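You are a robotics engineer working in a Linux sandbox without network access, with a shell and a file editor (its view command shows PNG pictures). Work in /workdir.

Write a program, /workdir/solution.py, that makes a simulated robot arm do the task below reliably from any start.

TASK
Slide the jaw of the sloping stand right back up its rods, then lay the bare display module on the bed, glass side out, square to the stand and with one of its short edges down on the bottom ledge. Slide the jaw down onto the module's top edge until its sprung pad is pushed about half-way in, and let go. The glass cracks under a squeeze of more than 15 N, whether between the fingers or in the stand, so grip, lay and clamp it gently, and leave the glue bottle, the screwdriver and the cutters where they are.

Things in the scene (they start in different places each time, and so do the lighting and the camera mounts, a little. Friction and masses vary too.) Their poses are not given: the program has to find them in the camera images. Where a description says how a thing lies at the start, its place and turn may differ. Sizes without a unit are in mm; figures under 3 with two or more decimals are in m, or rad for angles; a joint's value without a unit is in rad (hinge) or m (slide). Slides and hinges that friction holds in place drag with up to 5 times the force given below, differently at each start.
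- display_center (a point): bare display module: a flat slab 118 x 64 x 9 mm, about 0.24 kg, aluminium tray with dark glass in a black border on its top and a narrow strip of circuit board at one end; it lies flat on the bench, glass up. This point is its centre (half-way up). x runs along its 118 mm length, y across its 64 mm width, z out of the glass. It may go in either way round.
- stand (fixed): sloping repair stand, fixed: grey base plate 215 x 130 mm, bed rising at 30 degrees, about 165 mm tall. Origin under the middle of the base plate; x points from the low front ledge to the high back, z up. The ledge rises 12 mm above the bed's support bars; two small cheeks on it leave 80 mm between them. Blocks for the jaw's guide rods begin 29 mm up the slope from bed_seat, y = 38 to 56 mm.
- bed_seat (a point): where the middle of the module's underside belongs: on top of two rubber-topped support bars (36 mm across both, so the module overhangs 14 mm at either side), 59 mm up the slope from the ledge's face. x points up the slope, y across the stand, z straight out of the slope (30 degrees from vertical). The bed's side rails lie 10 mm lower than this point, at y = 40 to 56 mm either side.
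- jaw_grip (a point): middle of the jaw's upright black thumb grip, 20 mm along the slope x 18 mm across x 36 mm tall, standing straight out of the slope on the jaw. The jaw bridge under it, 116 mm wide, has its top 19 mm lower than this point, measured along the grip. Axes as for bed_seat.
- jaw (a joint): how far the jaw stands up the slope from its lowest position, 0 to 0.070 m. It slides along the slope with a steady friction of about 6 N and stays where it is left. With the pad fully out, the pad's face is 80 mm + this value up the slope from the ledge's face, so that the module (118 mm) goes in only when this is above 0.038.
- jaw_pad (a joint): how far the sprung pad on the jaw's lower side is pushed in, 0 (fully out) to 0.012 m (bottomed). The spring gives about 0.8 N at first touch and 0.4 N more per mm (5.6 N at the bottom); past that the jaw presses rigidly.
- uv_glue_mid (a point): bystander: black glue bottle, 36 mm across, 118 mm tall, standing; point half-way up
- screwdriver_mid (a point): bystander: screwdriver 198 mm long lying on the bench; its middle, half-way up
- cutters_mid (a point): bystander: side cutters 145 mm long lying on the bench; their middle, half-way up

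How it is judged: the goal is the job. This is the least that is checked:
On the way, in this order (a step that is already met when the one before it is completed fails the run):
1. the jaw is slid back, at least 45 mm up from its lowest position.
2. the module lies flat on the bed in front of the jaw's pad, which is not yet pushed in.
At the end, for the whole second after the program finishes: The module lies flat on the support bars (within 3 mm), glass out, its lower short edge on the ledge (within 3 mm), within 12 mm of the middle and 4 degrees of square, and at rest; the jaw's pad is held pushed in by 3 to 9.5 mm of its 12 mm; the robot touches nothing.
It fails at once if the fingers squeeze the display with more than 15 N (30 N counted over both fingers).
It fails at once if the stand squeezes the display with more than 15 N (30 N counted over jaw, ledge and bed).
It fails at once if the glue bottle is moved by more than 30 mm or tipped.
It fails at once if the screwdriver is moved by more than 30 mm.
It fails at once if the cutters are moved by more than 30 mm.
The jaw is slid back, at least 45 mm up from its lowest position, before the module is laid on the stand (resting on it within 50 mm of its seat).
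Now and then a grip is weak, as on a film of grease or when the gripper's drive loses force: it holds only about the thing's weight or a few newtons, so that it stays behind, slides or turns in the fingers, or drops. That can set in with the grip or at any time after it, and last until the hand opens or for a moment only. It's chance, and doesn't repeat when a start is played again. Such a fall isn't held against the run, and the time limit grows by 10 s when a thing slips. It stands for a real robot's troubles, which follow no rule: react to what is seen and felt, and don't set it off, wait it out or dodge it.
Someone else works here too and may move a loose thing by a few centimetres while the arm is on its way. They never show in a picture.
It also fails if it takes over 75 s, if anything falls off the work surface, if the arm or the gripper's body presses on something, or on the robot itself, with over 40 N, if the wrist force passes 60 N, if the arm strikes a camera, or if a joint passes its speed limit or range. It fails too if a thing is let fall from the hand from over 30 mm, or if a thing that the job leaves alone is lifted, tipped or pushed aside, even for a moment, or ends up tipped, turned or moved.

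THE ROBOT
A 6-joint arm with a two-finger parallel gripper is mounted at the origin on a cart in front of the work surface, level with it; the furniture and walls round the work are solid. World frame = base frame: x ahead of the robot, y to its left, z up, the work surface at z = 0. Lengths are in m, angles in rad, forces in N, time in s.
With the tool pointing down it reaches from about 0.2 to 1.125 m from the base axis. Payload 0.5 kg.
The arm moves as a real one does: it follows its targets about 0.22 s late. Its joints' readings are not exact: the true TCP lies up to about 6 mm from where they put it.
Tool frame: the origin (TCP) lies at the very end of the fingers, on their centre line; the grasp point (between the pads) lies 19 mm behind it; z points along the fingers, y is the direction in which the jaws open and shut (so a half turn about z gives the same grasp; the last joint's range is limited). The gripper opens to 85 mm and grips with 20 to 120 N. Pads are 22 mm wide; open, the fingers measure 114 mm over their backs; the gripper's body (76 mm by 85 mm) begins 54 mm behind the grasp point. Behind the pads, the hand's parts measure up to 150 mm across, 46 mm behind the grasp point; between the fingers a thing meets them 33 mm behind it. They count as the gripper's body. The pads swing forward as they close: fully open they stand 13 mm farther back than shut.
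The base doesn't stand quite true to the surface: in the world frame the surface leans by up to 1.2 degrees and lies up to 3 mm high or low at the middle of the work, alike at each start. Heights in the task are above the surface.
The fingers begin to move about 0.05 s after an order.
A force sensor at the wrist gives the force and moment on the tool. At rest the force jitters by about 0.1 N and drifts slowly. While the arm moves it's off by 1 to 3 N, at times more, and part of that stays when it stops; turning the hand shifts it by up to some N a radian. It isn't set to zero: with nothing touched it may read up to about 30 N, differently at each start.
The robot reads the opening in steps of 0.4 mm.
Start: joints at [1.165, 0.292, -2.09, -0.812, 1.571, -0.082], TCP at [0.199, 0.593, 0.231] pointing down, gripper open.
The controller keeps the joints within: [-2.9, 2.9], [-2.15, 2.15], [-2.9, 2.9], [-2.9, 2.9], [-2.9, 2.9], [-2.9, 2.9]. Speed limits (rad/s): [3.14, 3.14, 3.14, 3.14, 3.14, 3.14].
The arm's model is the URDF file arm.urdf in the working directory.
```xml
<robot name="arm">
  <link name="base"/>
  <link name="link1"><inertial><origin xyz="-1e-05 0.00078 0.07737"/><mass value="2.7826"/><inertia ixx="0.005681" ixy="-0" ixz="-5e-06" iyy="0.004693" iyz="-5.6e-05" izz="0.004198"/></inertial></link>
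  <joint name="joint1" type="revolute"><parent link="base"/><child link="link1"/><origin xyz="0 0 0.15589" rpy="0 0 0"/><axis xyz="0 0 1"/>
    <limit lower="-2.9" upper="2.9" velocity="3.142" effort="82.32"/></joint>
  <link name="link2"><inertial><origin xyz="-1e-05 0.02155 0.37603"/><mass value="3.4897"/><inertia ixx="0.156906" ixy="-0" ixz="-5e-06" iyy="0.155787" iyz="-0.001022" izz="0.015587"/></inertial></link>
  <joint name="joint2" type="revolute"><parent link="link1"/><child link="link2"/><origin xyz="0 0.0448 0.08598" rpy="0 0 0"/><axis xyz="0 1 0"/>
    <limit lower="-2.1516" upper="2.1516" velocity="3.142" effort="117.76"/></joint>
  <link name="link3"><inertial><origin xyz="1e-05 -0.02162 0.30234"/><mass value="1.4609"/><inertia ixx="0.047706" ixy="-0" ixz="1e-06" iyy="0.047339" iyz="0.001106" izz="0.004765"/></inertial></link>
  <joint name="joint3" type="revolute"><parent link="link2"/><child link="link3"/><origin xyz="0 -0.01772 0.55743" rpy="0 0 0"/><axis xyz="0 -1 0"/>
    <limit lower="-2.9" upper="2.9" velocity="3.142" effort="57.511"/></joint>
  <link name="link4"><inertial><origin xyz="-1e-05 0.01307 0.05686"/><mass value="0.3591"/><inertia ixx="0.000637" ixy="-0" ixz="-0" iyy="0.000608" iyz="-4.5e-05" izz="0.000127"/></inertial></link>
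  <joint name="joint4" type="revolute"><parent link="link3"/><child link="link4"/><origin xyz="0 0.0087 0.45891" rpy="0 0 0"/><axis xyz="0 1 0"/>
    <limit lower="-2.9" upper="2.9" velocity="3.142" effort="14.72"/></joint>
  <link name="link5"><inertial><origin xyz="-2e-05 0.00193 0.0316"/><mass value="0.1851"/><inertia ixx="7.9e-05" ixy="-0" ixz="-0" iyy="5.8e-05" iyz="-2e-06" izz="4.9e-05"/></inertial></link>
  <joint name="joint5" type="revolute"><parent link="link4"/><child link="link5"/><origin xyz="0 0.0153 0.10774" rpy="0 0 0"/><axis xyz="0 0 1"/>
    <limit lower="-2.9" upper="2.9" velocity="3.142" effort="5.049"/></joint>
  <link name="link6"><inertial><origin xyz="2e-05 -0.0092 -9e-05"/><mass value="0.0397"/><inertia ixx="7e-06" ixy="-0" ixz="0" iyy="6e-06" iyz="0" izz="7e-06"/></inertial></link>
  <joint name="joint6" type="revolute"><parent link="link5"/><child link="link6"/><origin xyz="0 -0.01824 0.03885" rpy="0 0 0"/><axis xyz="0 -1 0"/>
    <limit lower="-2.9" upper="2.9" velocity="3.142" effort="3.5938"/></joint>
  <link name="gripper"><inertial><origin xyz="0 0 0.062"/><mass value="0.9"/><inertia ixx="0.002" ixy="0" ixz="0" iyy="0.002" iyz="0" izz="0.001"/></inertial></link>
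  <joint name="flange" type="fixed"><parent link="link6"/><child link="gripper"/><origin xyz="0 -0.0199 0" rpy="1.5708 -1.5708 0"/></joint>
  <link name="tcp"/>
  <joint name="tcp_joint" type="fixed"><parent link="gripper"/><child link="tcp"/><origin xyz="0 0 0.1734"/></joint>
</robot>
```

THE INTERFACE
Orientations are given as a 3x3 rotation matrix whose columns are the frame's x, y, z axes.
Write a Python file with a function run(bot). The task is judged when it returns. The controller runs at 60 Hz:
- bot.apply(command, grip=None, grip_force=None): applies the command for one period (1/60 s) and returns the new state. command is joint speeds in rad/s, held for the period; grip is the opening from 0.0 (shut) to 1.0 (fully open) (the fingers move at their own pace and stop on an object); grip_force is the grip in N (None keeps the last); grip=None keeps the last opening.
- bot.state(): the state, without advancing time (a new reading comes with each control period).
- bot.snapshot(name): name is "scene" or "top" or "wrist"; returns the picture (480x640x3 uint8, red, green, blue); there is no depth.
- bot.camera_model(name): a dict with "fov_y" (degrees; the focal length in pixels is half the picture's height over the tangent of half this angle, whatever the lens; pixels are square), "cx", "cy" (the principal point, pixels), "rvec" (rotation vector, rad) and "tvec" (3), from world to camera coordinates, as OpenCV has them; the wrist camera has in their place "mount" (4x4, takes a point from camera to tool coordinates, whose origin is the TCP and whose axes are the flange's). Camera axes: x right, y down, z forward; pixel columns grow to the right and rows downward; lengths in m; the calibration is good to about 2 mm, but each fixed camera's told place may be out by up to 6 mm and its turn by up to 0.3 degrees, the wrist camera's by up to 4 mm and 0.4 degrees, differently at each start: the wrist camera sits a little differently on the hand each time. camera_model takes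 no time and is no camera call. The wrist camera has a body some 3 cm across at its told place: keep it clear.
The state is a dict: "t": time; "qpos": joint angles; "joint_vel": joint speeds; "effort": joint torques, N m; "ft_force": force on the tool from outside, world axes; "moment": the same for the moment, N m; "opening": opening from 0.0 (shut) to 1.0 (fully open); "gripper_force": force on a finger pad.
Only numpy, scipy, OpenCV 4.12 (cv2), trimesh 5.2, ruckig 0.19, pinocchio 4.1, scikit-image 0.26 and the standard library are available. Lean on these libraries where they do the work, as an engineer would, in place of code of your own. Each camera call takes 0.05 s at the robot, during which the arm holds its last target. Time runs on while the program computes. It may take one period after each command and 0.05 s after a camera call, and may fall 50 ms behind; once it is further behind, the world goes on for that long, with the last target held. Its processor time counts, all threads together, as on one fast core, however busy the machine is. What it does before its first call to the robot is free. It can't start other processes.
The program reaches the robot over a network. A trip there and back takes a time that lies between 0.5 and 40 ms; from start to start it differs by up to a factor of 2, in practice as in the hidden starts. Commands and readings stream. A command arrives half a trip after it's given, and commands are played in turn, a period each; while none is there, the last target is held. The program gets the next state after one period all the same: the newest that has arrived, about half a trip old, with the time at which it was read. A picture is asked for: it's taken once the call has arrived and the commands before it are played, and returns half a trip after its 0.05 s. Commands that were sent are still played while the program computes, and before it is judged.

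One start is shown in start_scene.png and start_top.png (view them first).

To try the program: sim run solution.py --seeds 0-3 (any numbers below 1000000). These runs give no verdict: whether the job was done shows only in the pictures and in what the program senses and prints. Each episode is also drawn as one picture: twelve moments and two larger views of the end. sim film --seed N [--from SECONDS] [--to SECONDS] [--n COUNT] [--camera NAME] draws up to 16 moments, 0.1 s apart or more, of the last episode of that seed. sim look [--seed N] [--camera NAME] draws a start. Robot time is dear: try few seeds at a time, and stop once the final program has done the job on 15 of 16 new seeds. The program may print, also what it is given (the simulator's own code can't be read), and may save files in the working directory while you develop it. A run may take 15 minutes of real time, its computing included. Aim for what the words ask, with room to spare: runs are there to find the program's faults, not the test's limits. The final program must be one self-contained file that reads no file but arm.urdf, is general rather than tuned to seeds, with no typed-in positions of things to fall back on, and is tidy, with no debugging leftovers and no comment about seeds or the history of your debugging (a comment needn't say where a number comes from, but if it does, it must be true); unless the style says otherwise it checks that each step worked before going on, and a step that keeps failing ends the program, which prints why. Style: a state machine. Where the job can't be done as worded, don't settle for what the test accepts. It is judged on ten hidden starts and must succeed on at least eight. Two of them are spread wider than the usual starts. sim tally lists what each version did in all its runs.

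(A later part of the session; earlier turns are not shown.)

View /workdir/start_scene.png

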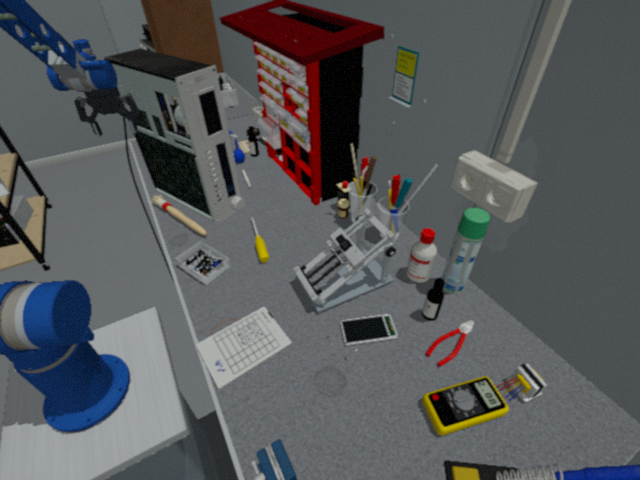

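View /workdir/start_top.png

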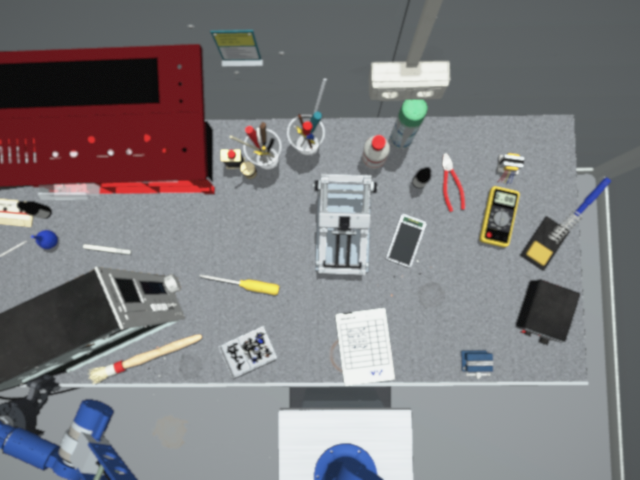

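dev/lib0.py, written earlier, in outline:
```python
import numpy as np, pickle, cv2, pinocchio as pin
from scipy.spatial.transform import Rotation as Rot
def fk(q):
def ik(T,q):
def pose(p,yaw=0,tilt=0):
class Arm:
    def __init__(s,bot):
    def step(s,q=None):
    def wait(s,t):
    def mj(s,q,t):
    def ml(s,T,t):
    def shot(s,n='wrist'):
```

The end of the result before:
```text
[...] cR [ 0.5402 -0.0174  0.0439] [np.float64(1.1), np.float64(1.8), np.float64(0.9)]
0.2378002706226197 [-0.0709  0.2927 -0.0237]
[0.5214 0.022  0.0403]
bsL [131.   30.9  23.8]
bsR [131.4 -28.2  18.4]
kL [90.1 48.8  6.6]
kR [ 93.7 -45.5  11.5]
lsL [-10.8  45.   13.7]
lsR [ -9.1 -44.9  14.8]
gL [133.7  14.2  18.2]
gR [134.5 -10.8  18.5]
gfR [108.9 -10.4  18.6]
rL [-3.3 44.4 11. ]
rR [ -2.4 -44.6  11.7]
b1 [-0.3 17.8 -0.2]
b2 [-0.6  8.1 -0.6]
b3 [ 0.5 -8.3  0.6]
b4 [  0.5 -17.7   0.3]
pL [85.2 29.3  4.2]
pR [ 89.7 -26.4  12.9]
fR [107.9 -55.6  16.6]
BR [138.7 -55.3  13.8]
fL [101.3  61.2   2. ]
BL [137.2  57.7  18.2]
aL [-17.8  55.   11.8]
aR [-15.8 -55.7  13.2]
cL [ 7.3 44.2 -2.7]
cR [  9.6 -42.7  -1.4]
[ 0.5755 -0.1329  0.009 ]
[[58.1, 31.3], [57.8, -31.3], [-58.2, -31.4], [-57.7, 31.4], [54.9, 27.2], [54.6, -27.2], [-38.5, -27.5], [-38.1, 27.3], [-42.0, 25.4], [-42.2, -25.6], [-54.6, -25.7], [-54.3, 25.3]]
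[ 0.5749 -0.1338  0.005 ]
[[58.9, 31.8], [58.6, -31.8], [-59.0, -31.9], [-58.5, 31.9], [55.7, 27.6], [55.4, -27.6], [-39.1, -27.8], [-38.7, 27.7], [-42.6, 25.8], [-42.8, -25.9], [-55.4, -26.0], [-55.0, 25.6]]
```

```bash
cd /workdir; cat > dev/lag.py <<'E'
import sys;sys.path.insert(0,'dev')
from lib0 import *
l,s=pickle.load(open('data/p1.pkl','rb'))
t=np.array([x['t'] for x in l]);q=np.array([x['qpos'] for x in l]);qt=np.array([x['qt'] for x in l]);f=np.array([x['ft_force'] for x in l])
for i in range(80,330,6):print(round(t[i],3),qt[i,0].round(4),q[i,0].round(4),(q[i]-qt[i]),f[i],l[i]['moment'])
print(np.unique(np.diff(t).round(3),return_counts=True))
from scipy.optimize import least_squares
from scipy.signal import lfilter
def m(p,j):
    x=qt[:,j]-qt[0,j]
    for tau in p[1:]:a=np.exp(-1/60/tau);x=lfilter([1-a],[1,-a],x)
    n=np.arange(len(t));return np.interp(n-p[0]*60,n,x)+qt[0,j]-q[:,j]
for j in range(6):
    r=least_squares(lambda p:(m(p,j)-m(p,j).mean())[:330],[.1,.05,.03],bounds=(1e-3,1));print(r.x,r.fun.std())
E
python dev/lag.py
```

```text
1.458 1.0923 1.1077 [ 0.0154  0.0776  0.0267 -0.0581  0.0002  0.0134] [ 2.2202 -7.7131 -4.8133] [-0.1416  0.034  -0.1018]
1.558 1.0907 1.1012 [ 0.0105  0.0452  0.0162 -0.0372  0.0002  0.0087] [ 0.7794 -8.9465 -3.7276] [-0.1339  0.0551 -0.1199]
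1.658 1.0905 1.0968 [ 0.0063  0.0197  0.0088 -0.0192  0.0002  0.0045] [ 1.0084 -8.0854 -4.3902] [-0.1355  0.0571 -0.1084]
1.758 1.0883 1.0938 [ 0.0055  0.0068  0.0048 -0.0088  0.0002  0.002 ] [ 0.7924 -8.9748 -3.9747] [-0.117   0.0387 -0.099 ]
1.858 1.0774 1.0915 [ 0.0141  0.0019  0.0027 -0.0039  0.0002  0.0006] [ 1.1927 -8.3714 -3.216 ] [-0.1089  0.0436 -0.1001]
1.958 1.0529 1.0863 [ 0.0334 -0.      0.0015 -0.0016  0.0002 -0.0003] [ 1.1795 -8.6642 -4.0945] [-0.0924  0.0578 -0.1095]
2.058 1.0119 1.0733 [ 0.0614 -0.0014  0.0005 -0.0003  0.0002 -0.0013] [ 0.1326 -8.2897 -3.9405] [-0.0977  0.0455 -0.1066]
2.158 0.9534 1.0482 [ 0.0948 -0.0033 -0.0005  0.0006  0.0002 -0.0027] [ 1.7159 -7.6766 -4.7066] [-0.0761  0.0767 -0.0949]
2.258 0.8781 1.0083 [ 0.1302 -0.0057 -0.0019  0.0018  0.0002 -0.0044] [ 2.2546 -7.2981 -3.9278] [-0.0788  0.0712 -0.1102]
2.358 0.788 0.9525 [ 0.1645 -0.0085 -0.0036  0.0031  0.0002 -0.0065] [ 0.4387 -8.1389 -3.1979] [-0.0735  0.085  -0.1087]
2.458 0.686 0.8808 [ 0.1947 -0.0117 -0.0055  0.0046  0.0002 -0.0072] [ 0.5579 -8.4814 -4.0251] [-0.042   0.0622 -0.1118]
2.558 0.576 0.7946 [ 0.2186 -0.0152 -0.0075  0.0063  0.0001 -0.0078] [ 0.4903 -6.9369 -5.8918] [-0.0526  0.061  -0.1185]
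2.658 0.4622 0.6967 [ 0.2345 -0.0179 -0.0097  0.008   0.0001 -0.0081] [ 0.868  -8.2621 -1.1643] [-0.0677  0.0686 -0.1244]
2.758 0.3492 0.5905 [ 0.2413 -0.0185 -0.0114  0.0081  0.0001 -0.0083] [-1.2573 -9.3462 -0.8699] [-0.0482  0.0449 -0.1354]
2.858 0.2413 0.48 [ 0.2386 -0.0185 -0.0113  0.0079  0.0001 -0.0082] [ 1.354  -8.0727 -5.1801] [-0.0442  0.0382 -0.145 ]
2.958 0.1429 0.3695 [ 0.2265 -0.0181 -0.011   0.0077  0.     -0.008 ] [-2.9329 -9.9627 -4.0126] [-0.0616  0.0451 -0.1371]
3.058 0.0575 0.2633 [ 0.2059 -0.0175 -0.0106  0.0075  0.     -0.0075] [ -1.3312 -10.8095  -5.6539] [-0.0684  0.0529 -0.1422]
3.158 -0.0124 0.1656 [ 0.178  -0.0165 -0.0101  0.0071 -0.     -0.0069] [  0.4027 -10.1932  -3.8842] [-0.0565  0.0537 -0.155 ]
3.258 -0.065 0.0797 [ 0.1448 -0.0155 -0.0095  0.0066 -0.     -0.0061] [-0.1667 -8.3678 -5.0907] [-0.0722  0.0422 -0.1444]
3.358 -0.1003 0.0085 [ 0.1088 -0.0143 -0.0089  0.0061 -0.     -0.0053] [-3.6065 -9.6927 -4.5422] [-0.0656  0.0569 -0.144 ]
3.458 -0.1199 -0.0467 [ 0.0733 -0.0132 -0.0083  0.0056 -0.     -0.0045] [-1.8725 -9.4228 -3.3521] [-0.0617  0.0723 -0.1502]
3.558 -0.1272 -0.0854 [ 0.0418 -0.0122 -0.0078  0.0051 -0.     -0.0038] [-2.5338 -9.5764 -4.7818] [-0.0593  0.0888 -0.1559]
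3.658 -0.128 -0.1089 [ 0.0191 -0.0104 -0.0063  0.0035 -0.     -0.0024] [-2.2401 -9.2222 -4.9176] [-0.0564  0.0886 -0.1415]
3.758 -0.128 -0.1204 [ 0.0076 -0.0079 -0.0021  0.0058 -0.0006 -0.0005] [-1.5175 -8.8534 -4.4462] [-0.0478  0.0858 -0.1421]
3.858 -0.1279 -0.1249 [ 0.003  -0.0079  0.0051  0.0221 -0.0032  0.0044] [-2.1479 -8.4903 -4.3037] [-0.0169  0.0889 -0.1476]
3.958 -0.1276 -0.1264 [ 0.0012 -0.0119  0.0171  0.0543 -0.009   0.0145] [-2.7183 -8.5099 -5.0346] [-0.0256  0.1045 -0.1577]
4.058 -0.1274 -0.1267 [ 0.0007 -0.0201  0.0353  0.0976 -0.0153  0.0252] [-1.3369 -8.2307 -3.2861] [-0.0294  0.0807 -0.156 ]
4.158 -0.1277 -0.1268 [ 0.0009 -0.0325  0.0502  0.1478 -0.0233  0.0365] [-1.8443 -8.725  -3.3593] [-0.0239  0.1237 -0.1514]
4.258 -0.1286 -0.1268 [ 0.0019 -0.049   0.0618  0.1978 -0.0319  0.0468] [-2.0847 -9.9091 -3.8748] [-0.0237  0.1422 -0.1582]
4.358 -0.1305 -0.1268 [ 0.0038 -0.0685  0.0696  0.2414 -0.0404  0.0545] [-0.953  -9.1393 -2.3693] [-0.017   0.1756 -0.154 ]
4.458 -0.1334 -0.128 [ 0.0054 -0.0886  0.0722  0.273  -0.0474  0.0584] [-2.4172 -8.831  -3.85  ] [-0.0182  0.1979 -0.1619]
4.558 -0.1368 -0.1298 [ 0.0069 -0.1054  0.0691  0.2874 -0.0519  0.0582] [-1.5094 -9.2148 -3.2183] [-0.0287  0.2306 -0.1728]
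4.658 -0.1404 -0.1325 [ 0.0079 -0.1143  0.0612  0.2809 -0.0527  0.0539] [-0.9234 -9.8871 -4.8185] [-0.0271  0.265  -0.1601]
4.758 -0.1436 -0.1356 [ 0.008  -0.1116  0.0503  0.2528 -0.0491  0.0464] [ -1.6532 -10.0742  -4.7848] [-0.0172  0.3299 -0.1659]
4.858 -0.146 -0.1389 [ 0.0071 -0.0966  0.0386  0.2065 -0.0414  0.0366] [-1.9302 -8.4283 -4.7137] [-0.0292  0.3522 -0.1646]
4.958 -0.1475 -0.142 [ 0.0055 -0.0723  0.0279  0.1491 -0.0309  0.0261] [ -3.3938 -10.28    -5.1592] [-0.0193  0.3613 -0.1638]
5.058 -0.1481 -0.1444 [ 0.0037 -0.0446  0.0192  0.091  -0.0196  0.0162] [-3.2103 -9.1158 -4.9936] [-0.0509  0.4009 -0.157 ]
5.158 -0.1482 -0.146 [ 0.0022 -0.0216  0.0133  0.045  -0.0104  0.0087] [-2.2257 -9.9706 -5.0701] [-0.0321  0.4046 -0.1773]
5.258 -0.1482 -0.1469 [ 0.0013 -0.009   0.0096  0.0195 -0.005   0.0043] [-2.277  -8.7579 -5.6631] [-0.0223  0.3924 -0.1704]
5.358 -0.1482 -0.1474 [ 0.0008 -0.0041  0.0062  0.0079 -0.0023  0.002 ] [-2.2683 -9.4792 -5.0564] [-0.0458  0.3992 -0.1665]
5.458 -0.1482 -0.1477 [ 0.0005 -0.0025  0.004   0.0029 -0.001   0.001 ] [-2.2238 -9.3573 -5.1055] [-0.0351  0.4147 -0.1726]
5.558 -0.1482 -0.1479 [ 0.0003 -0.0019  0.0027  0.0008 -0.0005  0.0005] [-1.8157 -9.3751 -4.8981] [-0.0309  0.4032 -0.1629]
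(array([0.017, 0.067, 0.075]), array([1398,    7,    3]))
[0.069  0.0818 0.0818] 0.0009427298280119834
[0.1158 0.1093 0.0014] 0.003990160388299291
[0.1135 0.1294 0.001 ] 0.004159431138221987
[0.063  0.1135 0.0556] 0.0021232656303612624
[0.097  0.1336 0.001 ] 0.00023755696770585933
[0.0987 0.1396 0.001 ] 0.001058528494950221
```

```bash
cd /workdir; cat > dev/ba.py <<'E'
import sys;sys.path.insert(0,'dev')
from lib0 import *
from scipy.optimize import least_squares
l,s=pickle.load(open('data/p1.pkl','rb'))
names=dict(bi=8,rx=-3,rz=11.5,lz=0,ax=-17,gx=134.3,gz=18.5,gy=12.5,bx=139,bf=106,bz=17,px=87,pz=13,k1=0,ri=40,ro=56,by=58,kz=11)
def segs(d):
    S=[]
    def add(a,b,dark):S.append((np.array(a,float),np.array(b,float),np.array(dark,float)))
    for g in(1,-1):
        add((8,g*18,0),(60,g*18,0),(0,-g,0));add((8,g*d['bi'],0),(60,g*d['bi'],0),(0,g,0))
        add((0,g*21,d['lz']),(0,g*36,d['lz']),(-1,0,0))
        add((15,g*d['ro'],-10),(70,g*d['ro'],-10),(0,g,0));add((15,g*d['ri'],-10),(70,g*d['ri'],-10),(0,-g,0))
        add((d['gx']-8,g*d['gy'],d['gz']),(d['gx']-1.5,g*d['gy'],d['gz']),(0,-g,0))
        add((d['bf']+4,g*d['by'],d['bz']),(d['bx']-4,g*d['by'],d['bz']),(0,g,0))
        add((d['bf'],g*20,d['bz']),(d['bf'],g*54,d['bz']),(-1,0,0))
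        add((88,g*41,d['kz']),(88,g*53,d['kz']),(-1,0,0))
    add((d['rx'],-40,d['rz']),(d['rx'],40,d['rz']),(1,0,0));add((d['ax'],-50,12),(d['ax'],50,12),(-1,0,0))
    add((d['gx'],-10,d['gz']),(d['gx'],10,d['gz']),(-1,0,0));add((d['bx'],-36,d['bz']),(d['bx'],36,d['bz']),(1,0,0))
    add((d['px'],-25,d['pz']),(d['px'],25,d['pz']),(-1,0,0))
    N=14;u=np.linspace(0,1,N)[:,None]
    return [np.vstack(x)*1e-3 for x in zip(*[(a+u*(b-a),np.tile((b-a)/np.linalg.norm(b-a),(N,1)),np.tile(c,(N,1))) for a,b,c in S])]
def proj(m,T,P,k1):
    f=240/np.tan(np.radians(m['fov_y']/2));X=P@T[:3,:3].T+T[:3,3];x=X[:,:2]/X[:,2:];x=x*(1+k1*(x**2).sum(1,keepdims=True));return x*f+[m['cx'],m['cy']]
B=np.eye(4);B[:3,:3]=Rot.from_euler('ZY',[.245,-np.pi/6]).as_matrix();B[:3,3]=[0.5214,0.022,0.0403]
V=[2,3,4,5,6,7,8,9];T0=[np.linalg.inv(s[i]['T']@s[i]['m']['mount'])@B for i in V]
def dT(p):
    T=np.eye(4);T[:3,:3]=pin.exp3(p[:3]*.01);T[:3,3]=p[3:]*1e-3;return T
d=dict(names);x=np.r_[np.zeros(6*len(V)),list(d.values())];x0=x.copy()
for it,R in enumerate([8,6,4,3,3,2.5]):
    d=dict(zip(names,x[6*len(V):]));P,A,Dk=segs(d);obs=[]
    for k,i in enumerate(V):
        T=T0[k]@dT(x[6*k:6*k+6]);m=s[i]['m'];p=proj(m,T,P,d['k1']);t=proj(m,T,P+A,d['k1'])-p;n=t[:,::-1]*[1,-1];n/=np.linalg.norm(n,axis=1)[:,None];n*=np.sign(((proj(m,T,P+Dk,d['k1'])-p)*n).sum(1))[:,None]
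        g=cv2.GaussianBlur(s[i]['im'].mean(2).astype('f4'),(0,0),.7);o=np.arange(-R-1,R+1.01,.25);q=(p[:,None]+o[None,:,None]*n[:,None]).astype('f4')
        pr=cv2.remap(g,q[...,0],q[...,1],cv2.INTER_CUBIC,borderMode=cv2.BORDER_REPLICATE);gr=(pr[:,:-8]-pr[:,8:]);j=gr.argmax(1);ok=(gr.max(1)>12)&(j>0)&(j<gr.shape[1]-1)
        obs.append((p+n*o[4:-4][j][:,None],n,ok))
    def res(x):
        d=dict(zip(names,x[6*len(V):]));P=segs(d)[0]
        return np.r_[np.concatenate([(((proj(s[i]['m'],T0[k]@dT(x[6*k:6*k+6]),P,d['k1'])-obs[k][0])*obs[k][1]).sum(1))[obs[k][2]] for k,i in enumerate(V)]),(x-x0)*np.r_[np.ones(6*len(V))*.2,[(30 if n in('ro','by','ri') else 1) if it>1 else 100 for n in names]]]
    r=least_squares(res,x,loss='cauchy',f_scale=.7);x=r.x;print(np.median(abs(r.fun)))
print({k:round(float(v),2) for k,v in zip(names,x[6*len(V):])});print(x[:6*len(V)].reshape(-1,6))
out=[]
for k in (2,3,5,6):
    i=V[k];im=cv2.resize(s[i]['im'][...,::-1],None,fx=2,fy=2,interpolation=cv2.INTER_CUBIC)
    for p in proj(s[i]['m'],T0[k]@dT(x[6*k:6*k+6]),P,d['k1']):cv2.circle(im,tuple((p*2+.5).round().astype(int)),1,(0,0,255),-1)
    out.append(im[:,250:1150])
cv2.imwrite('m.png',np.vstack([np.hstack(out[:2]),np.hstack(out[2:])]))
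E
python dev/ba.py
```

View /workdir/m.png

```text
0.24441383502397201
0.24527216760233028
0.21868553113362485
0.23381409224539168
0.2419449497409879
0.22057600076760434
{'bi': 7.96, 'rx': -2.94, 'rz': 11.48, 'lz': -0.91, 'ax': -16.34, 'gx': 134.58, 'gz': 19.69, 'gy': 13.02, 'bx': 138.75, 'bf': 106.04, 'bz': 16.98, 'px': 88.99, 'pz': 13.32, 'k1': 0.02, 'ri': 40.26, 'ro': 55.68, 'by': 57.46, 'kz': 9.9}
[[-0.7754  2.9218  0.6512 -1.4933  0.016   0.8377]
 [-0.7587  2.0069  0.6736 -0.2393 -0.143   0.6701]
 [-0.5358  1.7116  0.6655  0.404  -0.2647  0.3193]
 [-0.4515  3.2698  0.5162  0.7492 -0.1011  1.4103]
 [-1.3624  1.3333  1.0089 -1.0195 -1.008   0.9473]
 [-1.0322  2.7257  1.0075 -2.5064 -0.3474  0.9293]
 [-0.8175  1.4548  0.7292  1.1595 -1.7    -0.3476]
 [-0.7599  1.4938  0.9341 -1.2381  0.7647 -1.8657]]
```

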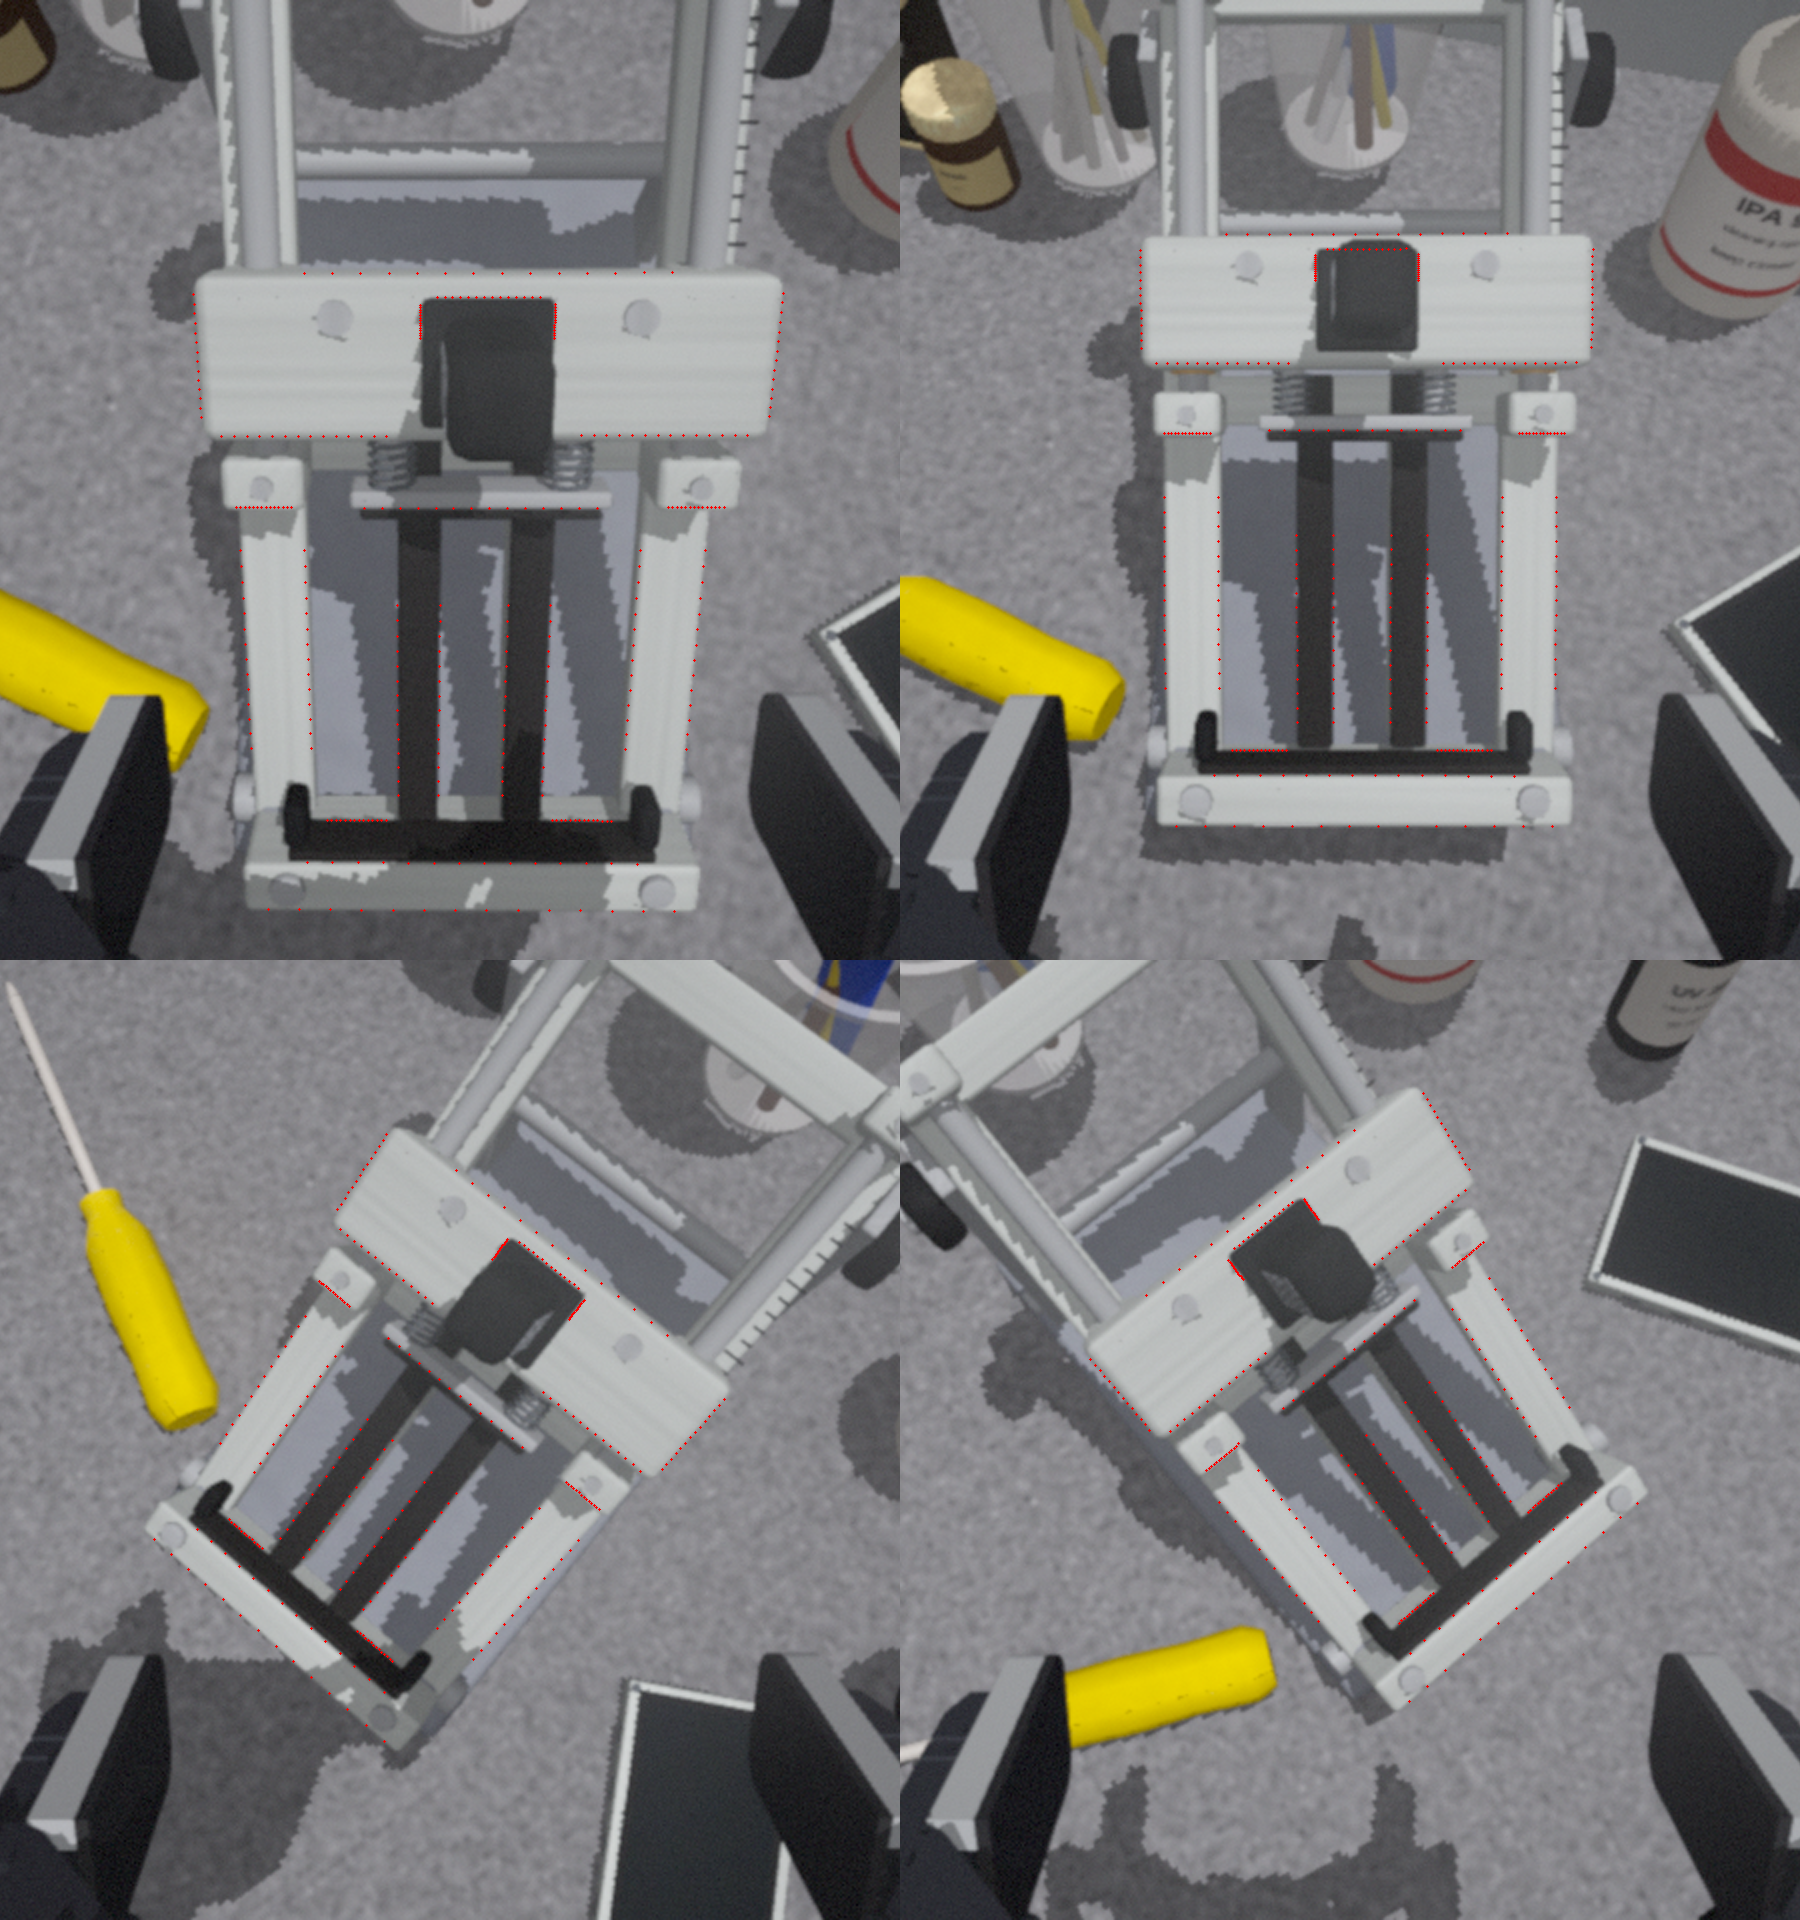

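```bash
cd /workdir; python -c "
import pickle,cv2,numpy as np
l,s=pickle.load(open('data/p1.pkl','rb'))
def big(i,x0,y0,x1,y1,k):
    im=s[i]['im'][y0:y1,x0:x1,::-1];im=(255*(im/255)**.6).astype(np.uint8);return cv2.resize(im,None,fx=k,fy=k,interpolation=cv2.INTER_CUBIC)
cv2.imwrite('a.png',np.vstack([np.hstack([big(i,110,330,230,480,6),big(i,485,330,625,480,6)]) for i in (2,8)]))"
```

View /workdir/a.png

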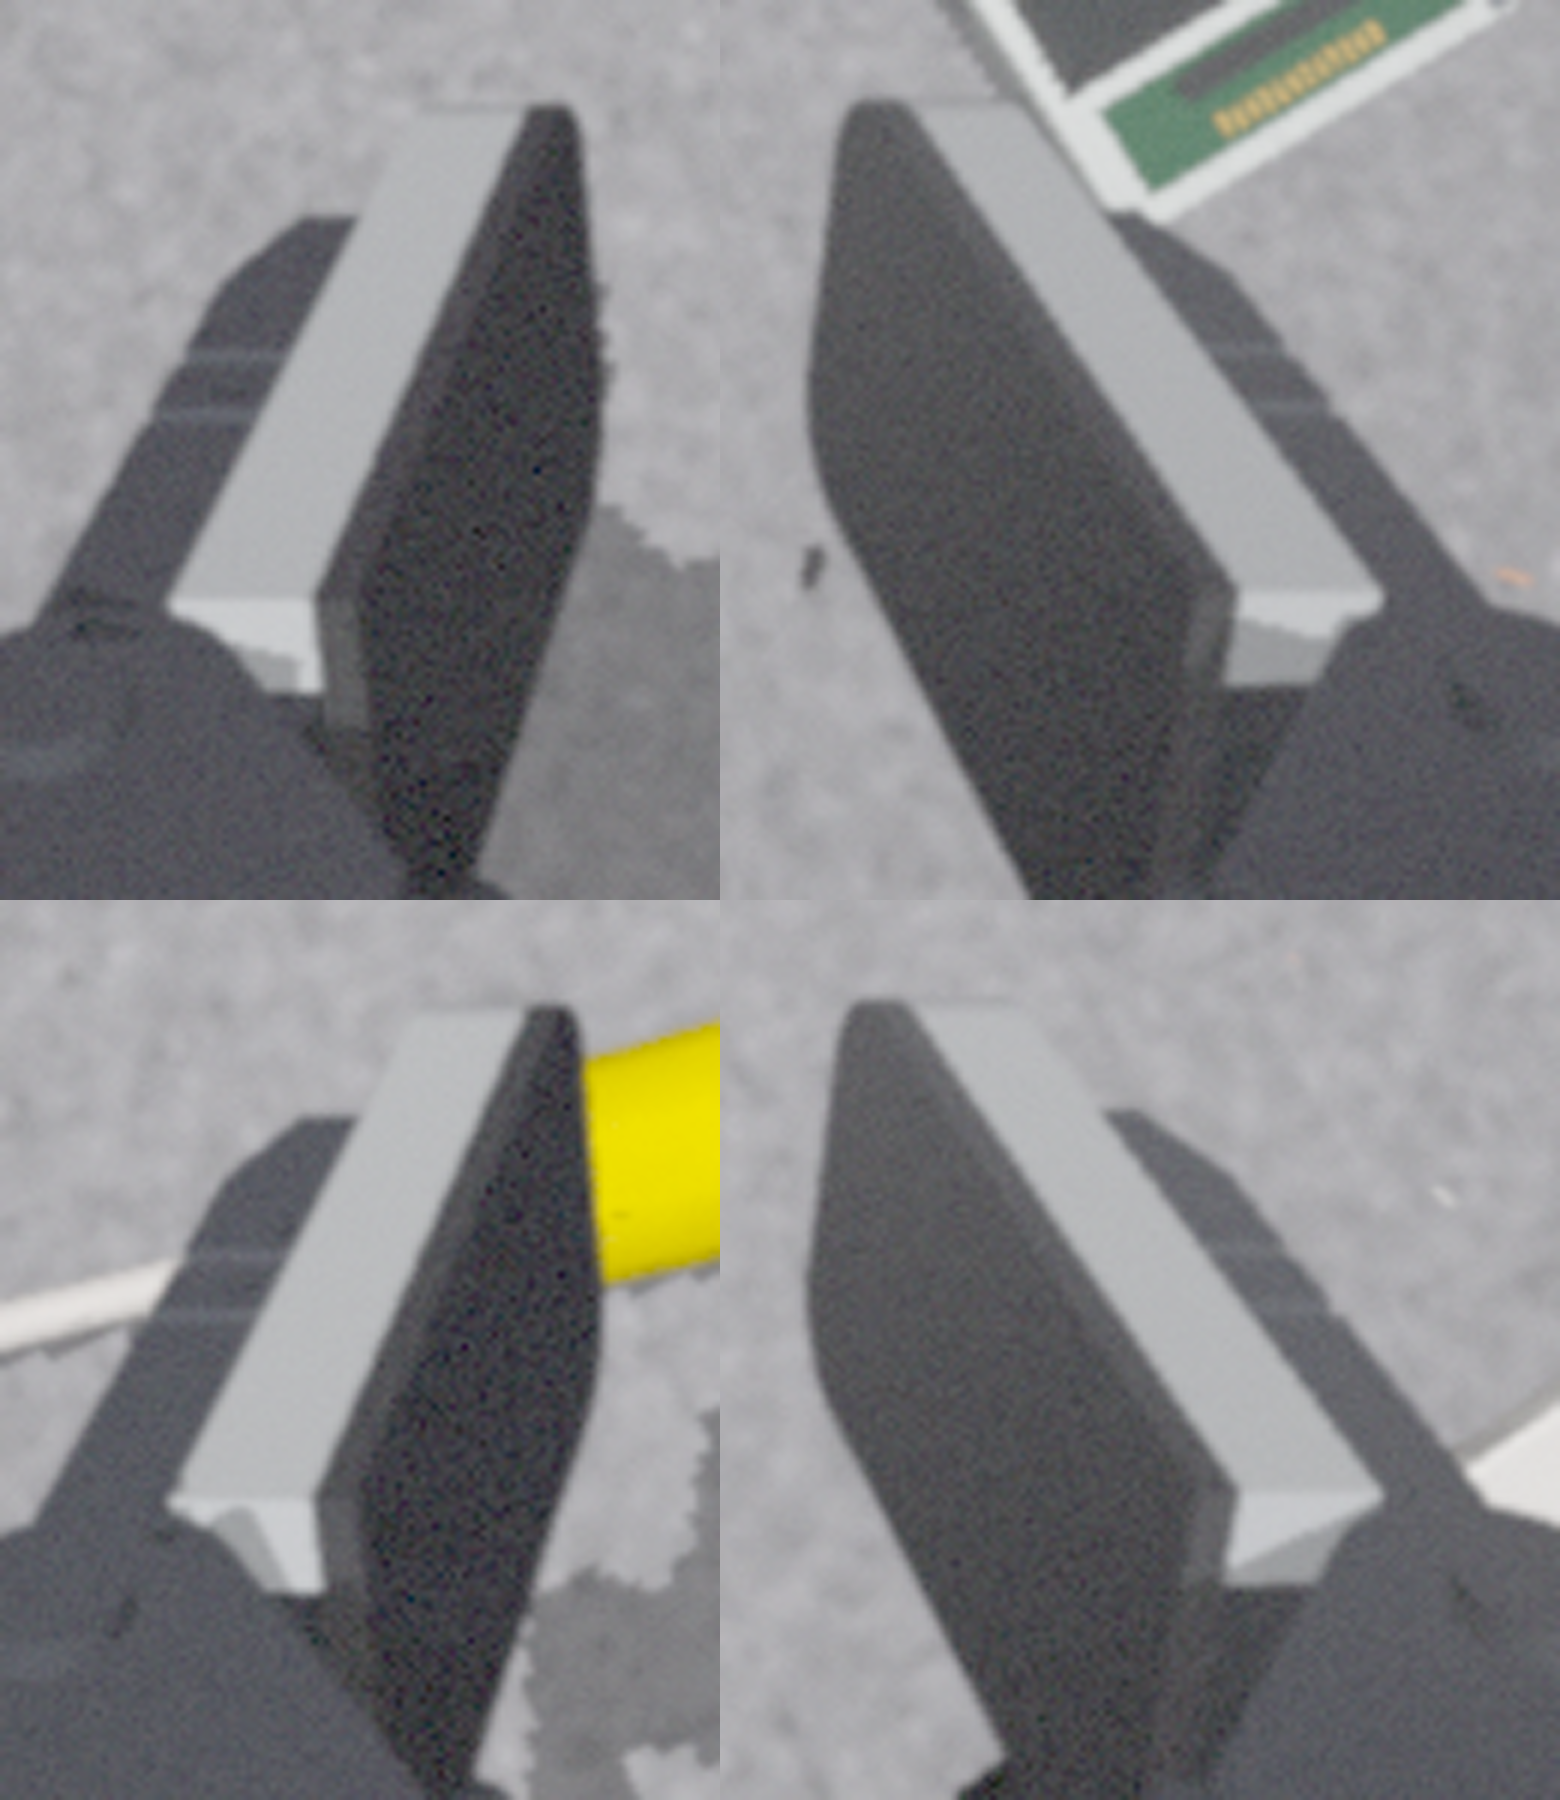

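```bash
cd /workdir; cat > dev/fing.py <<'E'
import sys;sys.path.insert(0,'dev')
from lib0 import *
from scipy.optimize import least_squares
l,s=pickle.load(open('data/p1.pkl','rb'));m=s[2]['m'];f=240/np.tan(np.radians(m['fov_y']/2))
def pr(P,o):
    X=(np.array(P)*1e-3-m['mount'][:3,3]-o*1e-3)@m['mount'][:3,:3];return X[:,:2]/X[:,2:]*f+[m['cx'],m['cy']]
U=np.array([(197.4,347.4),(162.1,429.6),(137.6,430.1),(516.3,346.8),(570.9,428.6),(595.4,428.6),(206.3,351.3),(209.9,392.9),(504.9,351.3),(499.1,392.9)])
def res(x):
    yi,yo,L,yp,a,b,yb=x[3:]
    P=[p for g in(-1,1) for p in[(11,g*yi,-13),(11,g*yb,-13-L),(11,g*yo,-13-L)]]+[p for g in(-1,1) for p in[(a,g*yp,-13),(b,g*yp,-13)]]
    return np.r_[(pr(P,x[:3])-U).ravel(),(yp-42.6)*10]
r=least_squares(res,[0,0,0,44,50,37,42.6,9,-7,44]);print(r.x,r.fun)
E
python dev/fing.py
cat dev/lib0.py > dev/p2.py; cat >> dev/p2.py <<'E'
def run(bot):
    a=Arm(bot);T=fk(a.q)
    T[:3,3]=[.13,.36,.33];a.ml(T,1.5)
    a.mj(ik(pose([.40,0,.33]),np.array([0,0,-2,-1,1.57,0])),2)
    B=np.eye(4);B[:3,:3]=Rot.from_euler('ZY',[.252,-np.pi/6+.015]).as_matrix();B[:3,3]=[0.5214,0.022,0.0403]
    def at(x,y,z):
        T=B.copy();T[:3,3]+=B[:3,:3]@np.array([x,y,z])*1e-3;T[:3,:3]=B[:3,:3]@np.diag([1,-1,-1]);return T
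    def rep(tag):
        s=a.s;print(tag,round(s['t'],2),'g',round(a.g*85,2),'o',round(s['opening']*85,2),'F',round(s['gripper_force'],2),'ft',(B[:3,:3].T@(s['ft_force']-f0)).round(1),'p',(B[:3,:3].T@(fk(s['qpos'])[:3,3]-B[:3,3])*1e3).round(2),'tg',(B[:3,:3].T@(fk(a.q)[:3,3]-B[:3,3])*1e3).round(2))
    a.g=.4;a.ml(at(122+X,Y,80),2);a.ml(at(122+X,Y,26),1.2);a.g=23/85;a.wait(.8);f0=a.s['ft_force'];a.shot()
    for g in np.arange(22,9,-.5):
        a.g=g/85;a.wait(.1);rep('c1');a.wait(.15);rep('c2')
    a.g=0;a.wait(.5);rep('0');a.shot()
    for i in range(150):
        a.s=bot.apply(np.zeros(6),grip=0,grip_force=60) if i==0 else a.s
        break
    def step(q=None):
        v=np.zeros(6) if q is None else (q-a.q)/DT
        a.s=bot.apply(v,grip=a.g,grip_force=60);a.q=a.q+v*DT;a.log.append(dict(a.s,qt=a.q.copy(),g=a.g))
    a.step=step;a.wait(.4);rep('60');x=122+X;i=0
    while x<195+X:
        x+=(30 if x<175+X else 8)/60;step(ik(at(x,Y,26),a.q));i+=1
        if i%6==0:rep('s')
        if B[:3,0]@(a.s['ft_force']-f0)<-40:break
    for i in range(8):a.wait(.1);rep('h')
    a.shot();a.g=.5;a.wait(.6);rep('o');a.ml(at(x,Y,80),1);a.g=1;a.ml(at(95,0,130),1.2);a.wait(.7);a.shot();a.ml(at(110,0,90),1);a.wait(.7);a.shot()
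    a.save('data/p2.pkl')
X,Y=2.5,-2.5
E
```

```text
[ 2.1261  2.2382  1.2681 45.3724 50.5895 34.4987 42.6     9.5679 -4.4768 45.1747] [-0.3825 -0.3794 -0.4798 -0.1868 -0.4809 -0.671  -0.3823  0.0165 -0.4793  0.5482 -0.4802  0.5324  0.8377  0.1056  0.8108  0.1223  0.6915 -0.0856  0.9615 -0.0642  0.    ]
```

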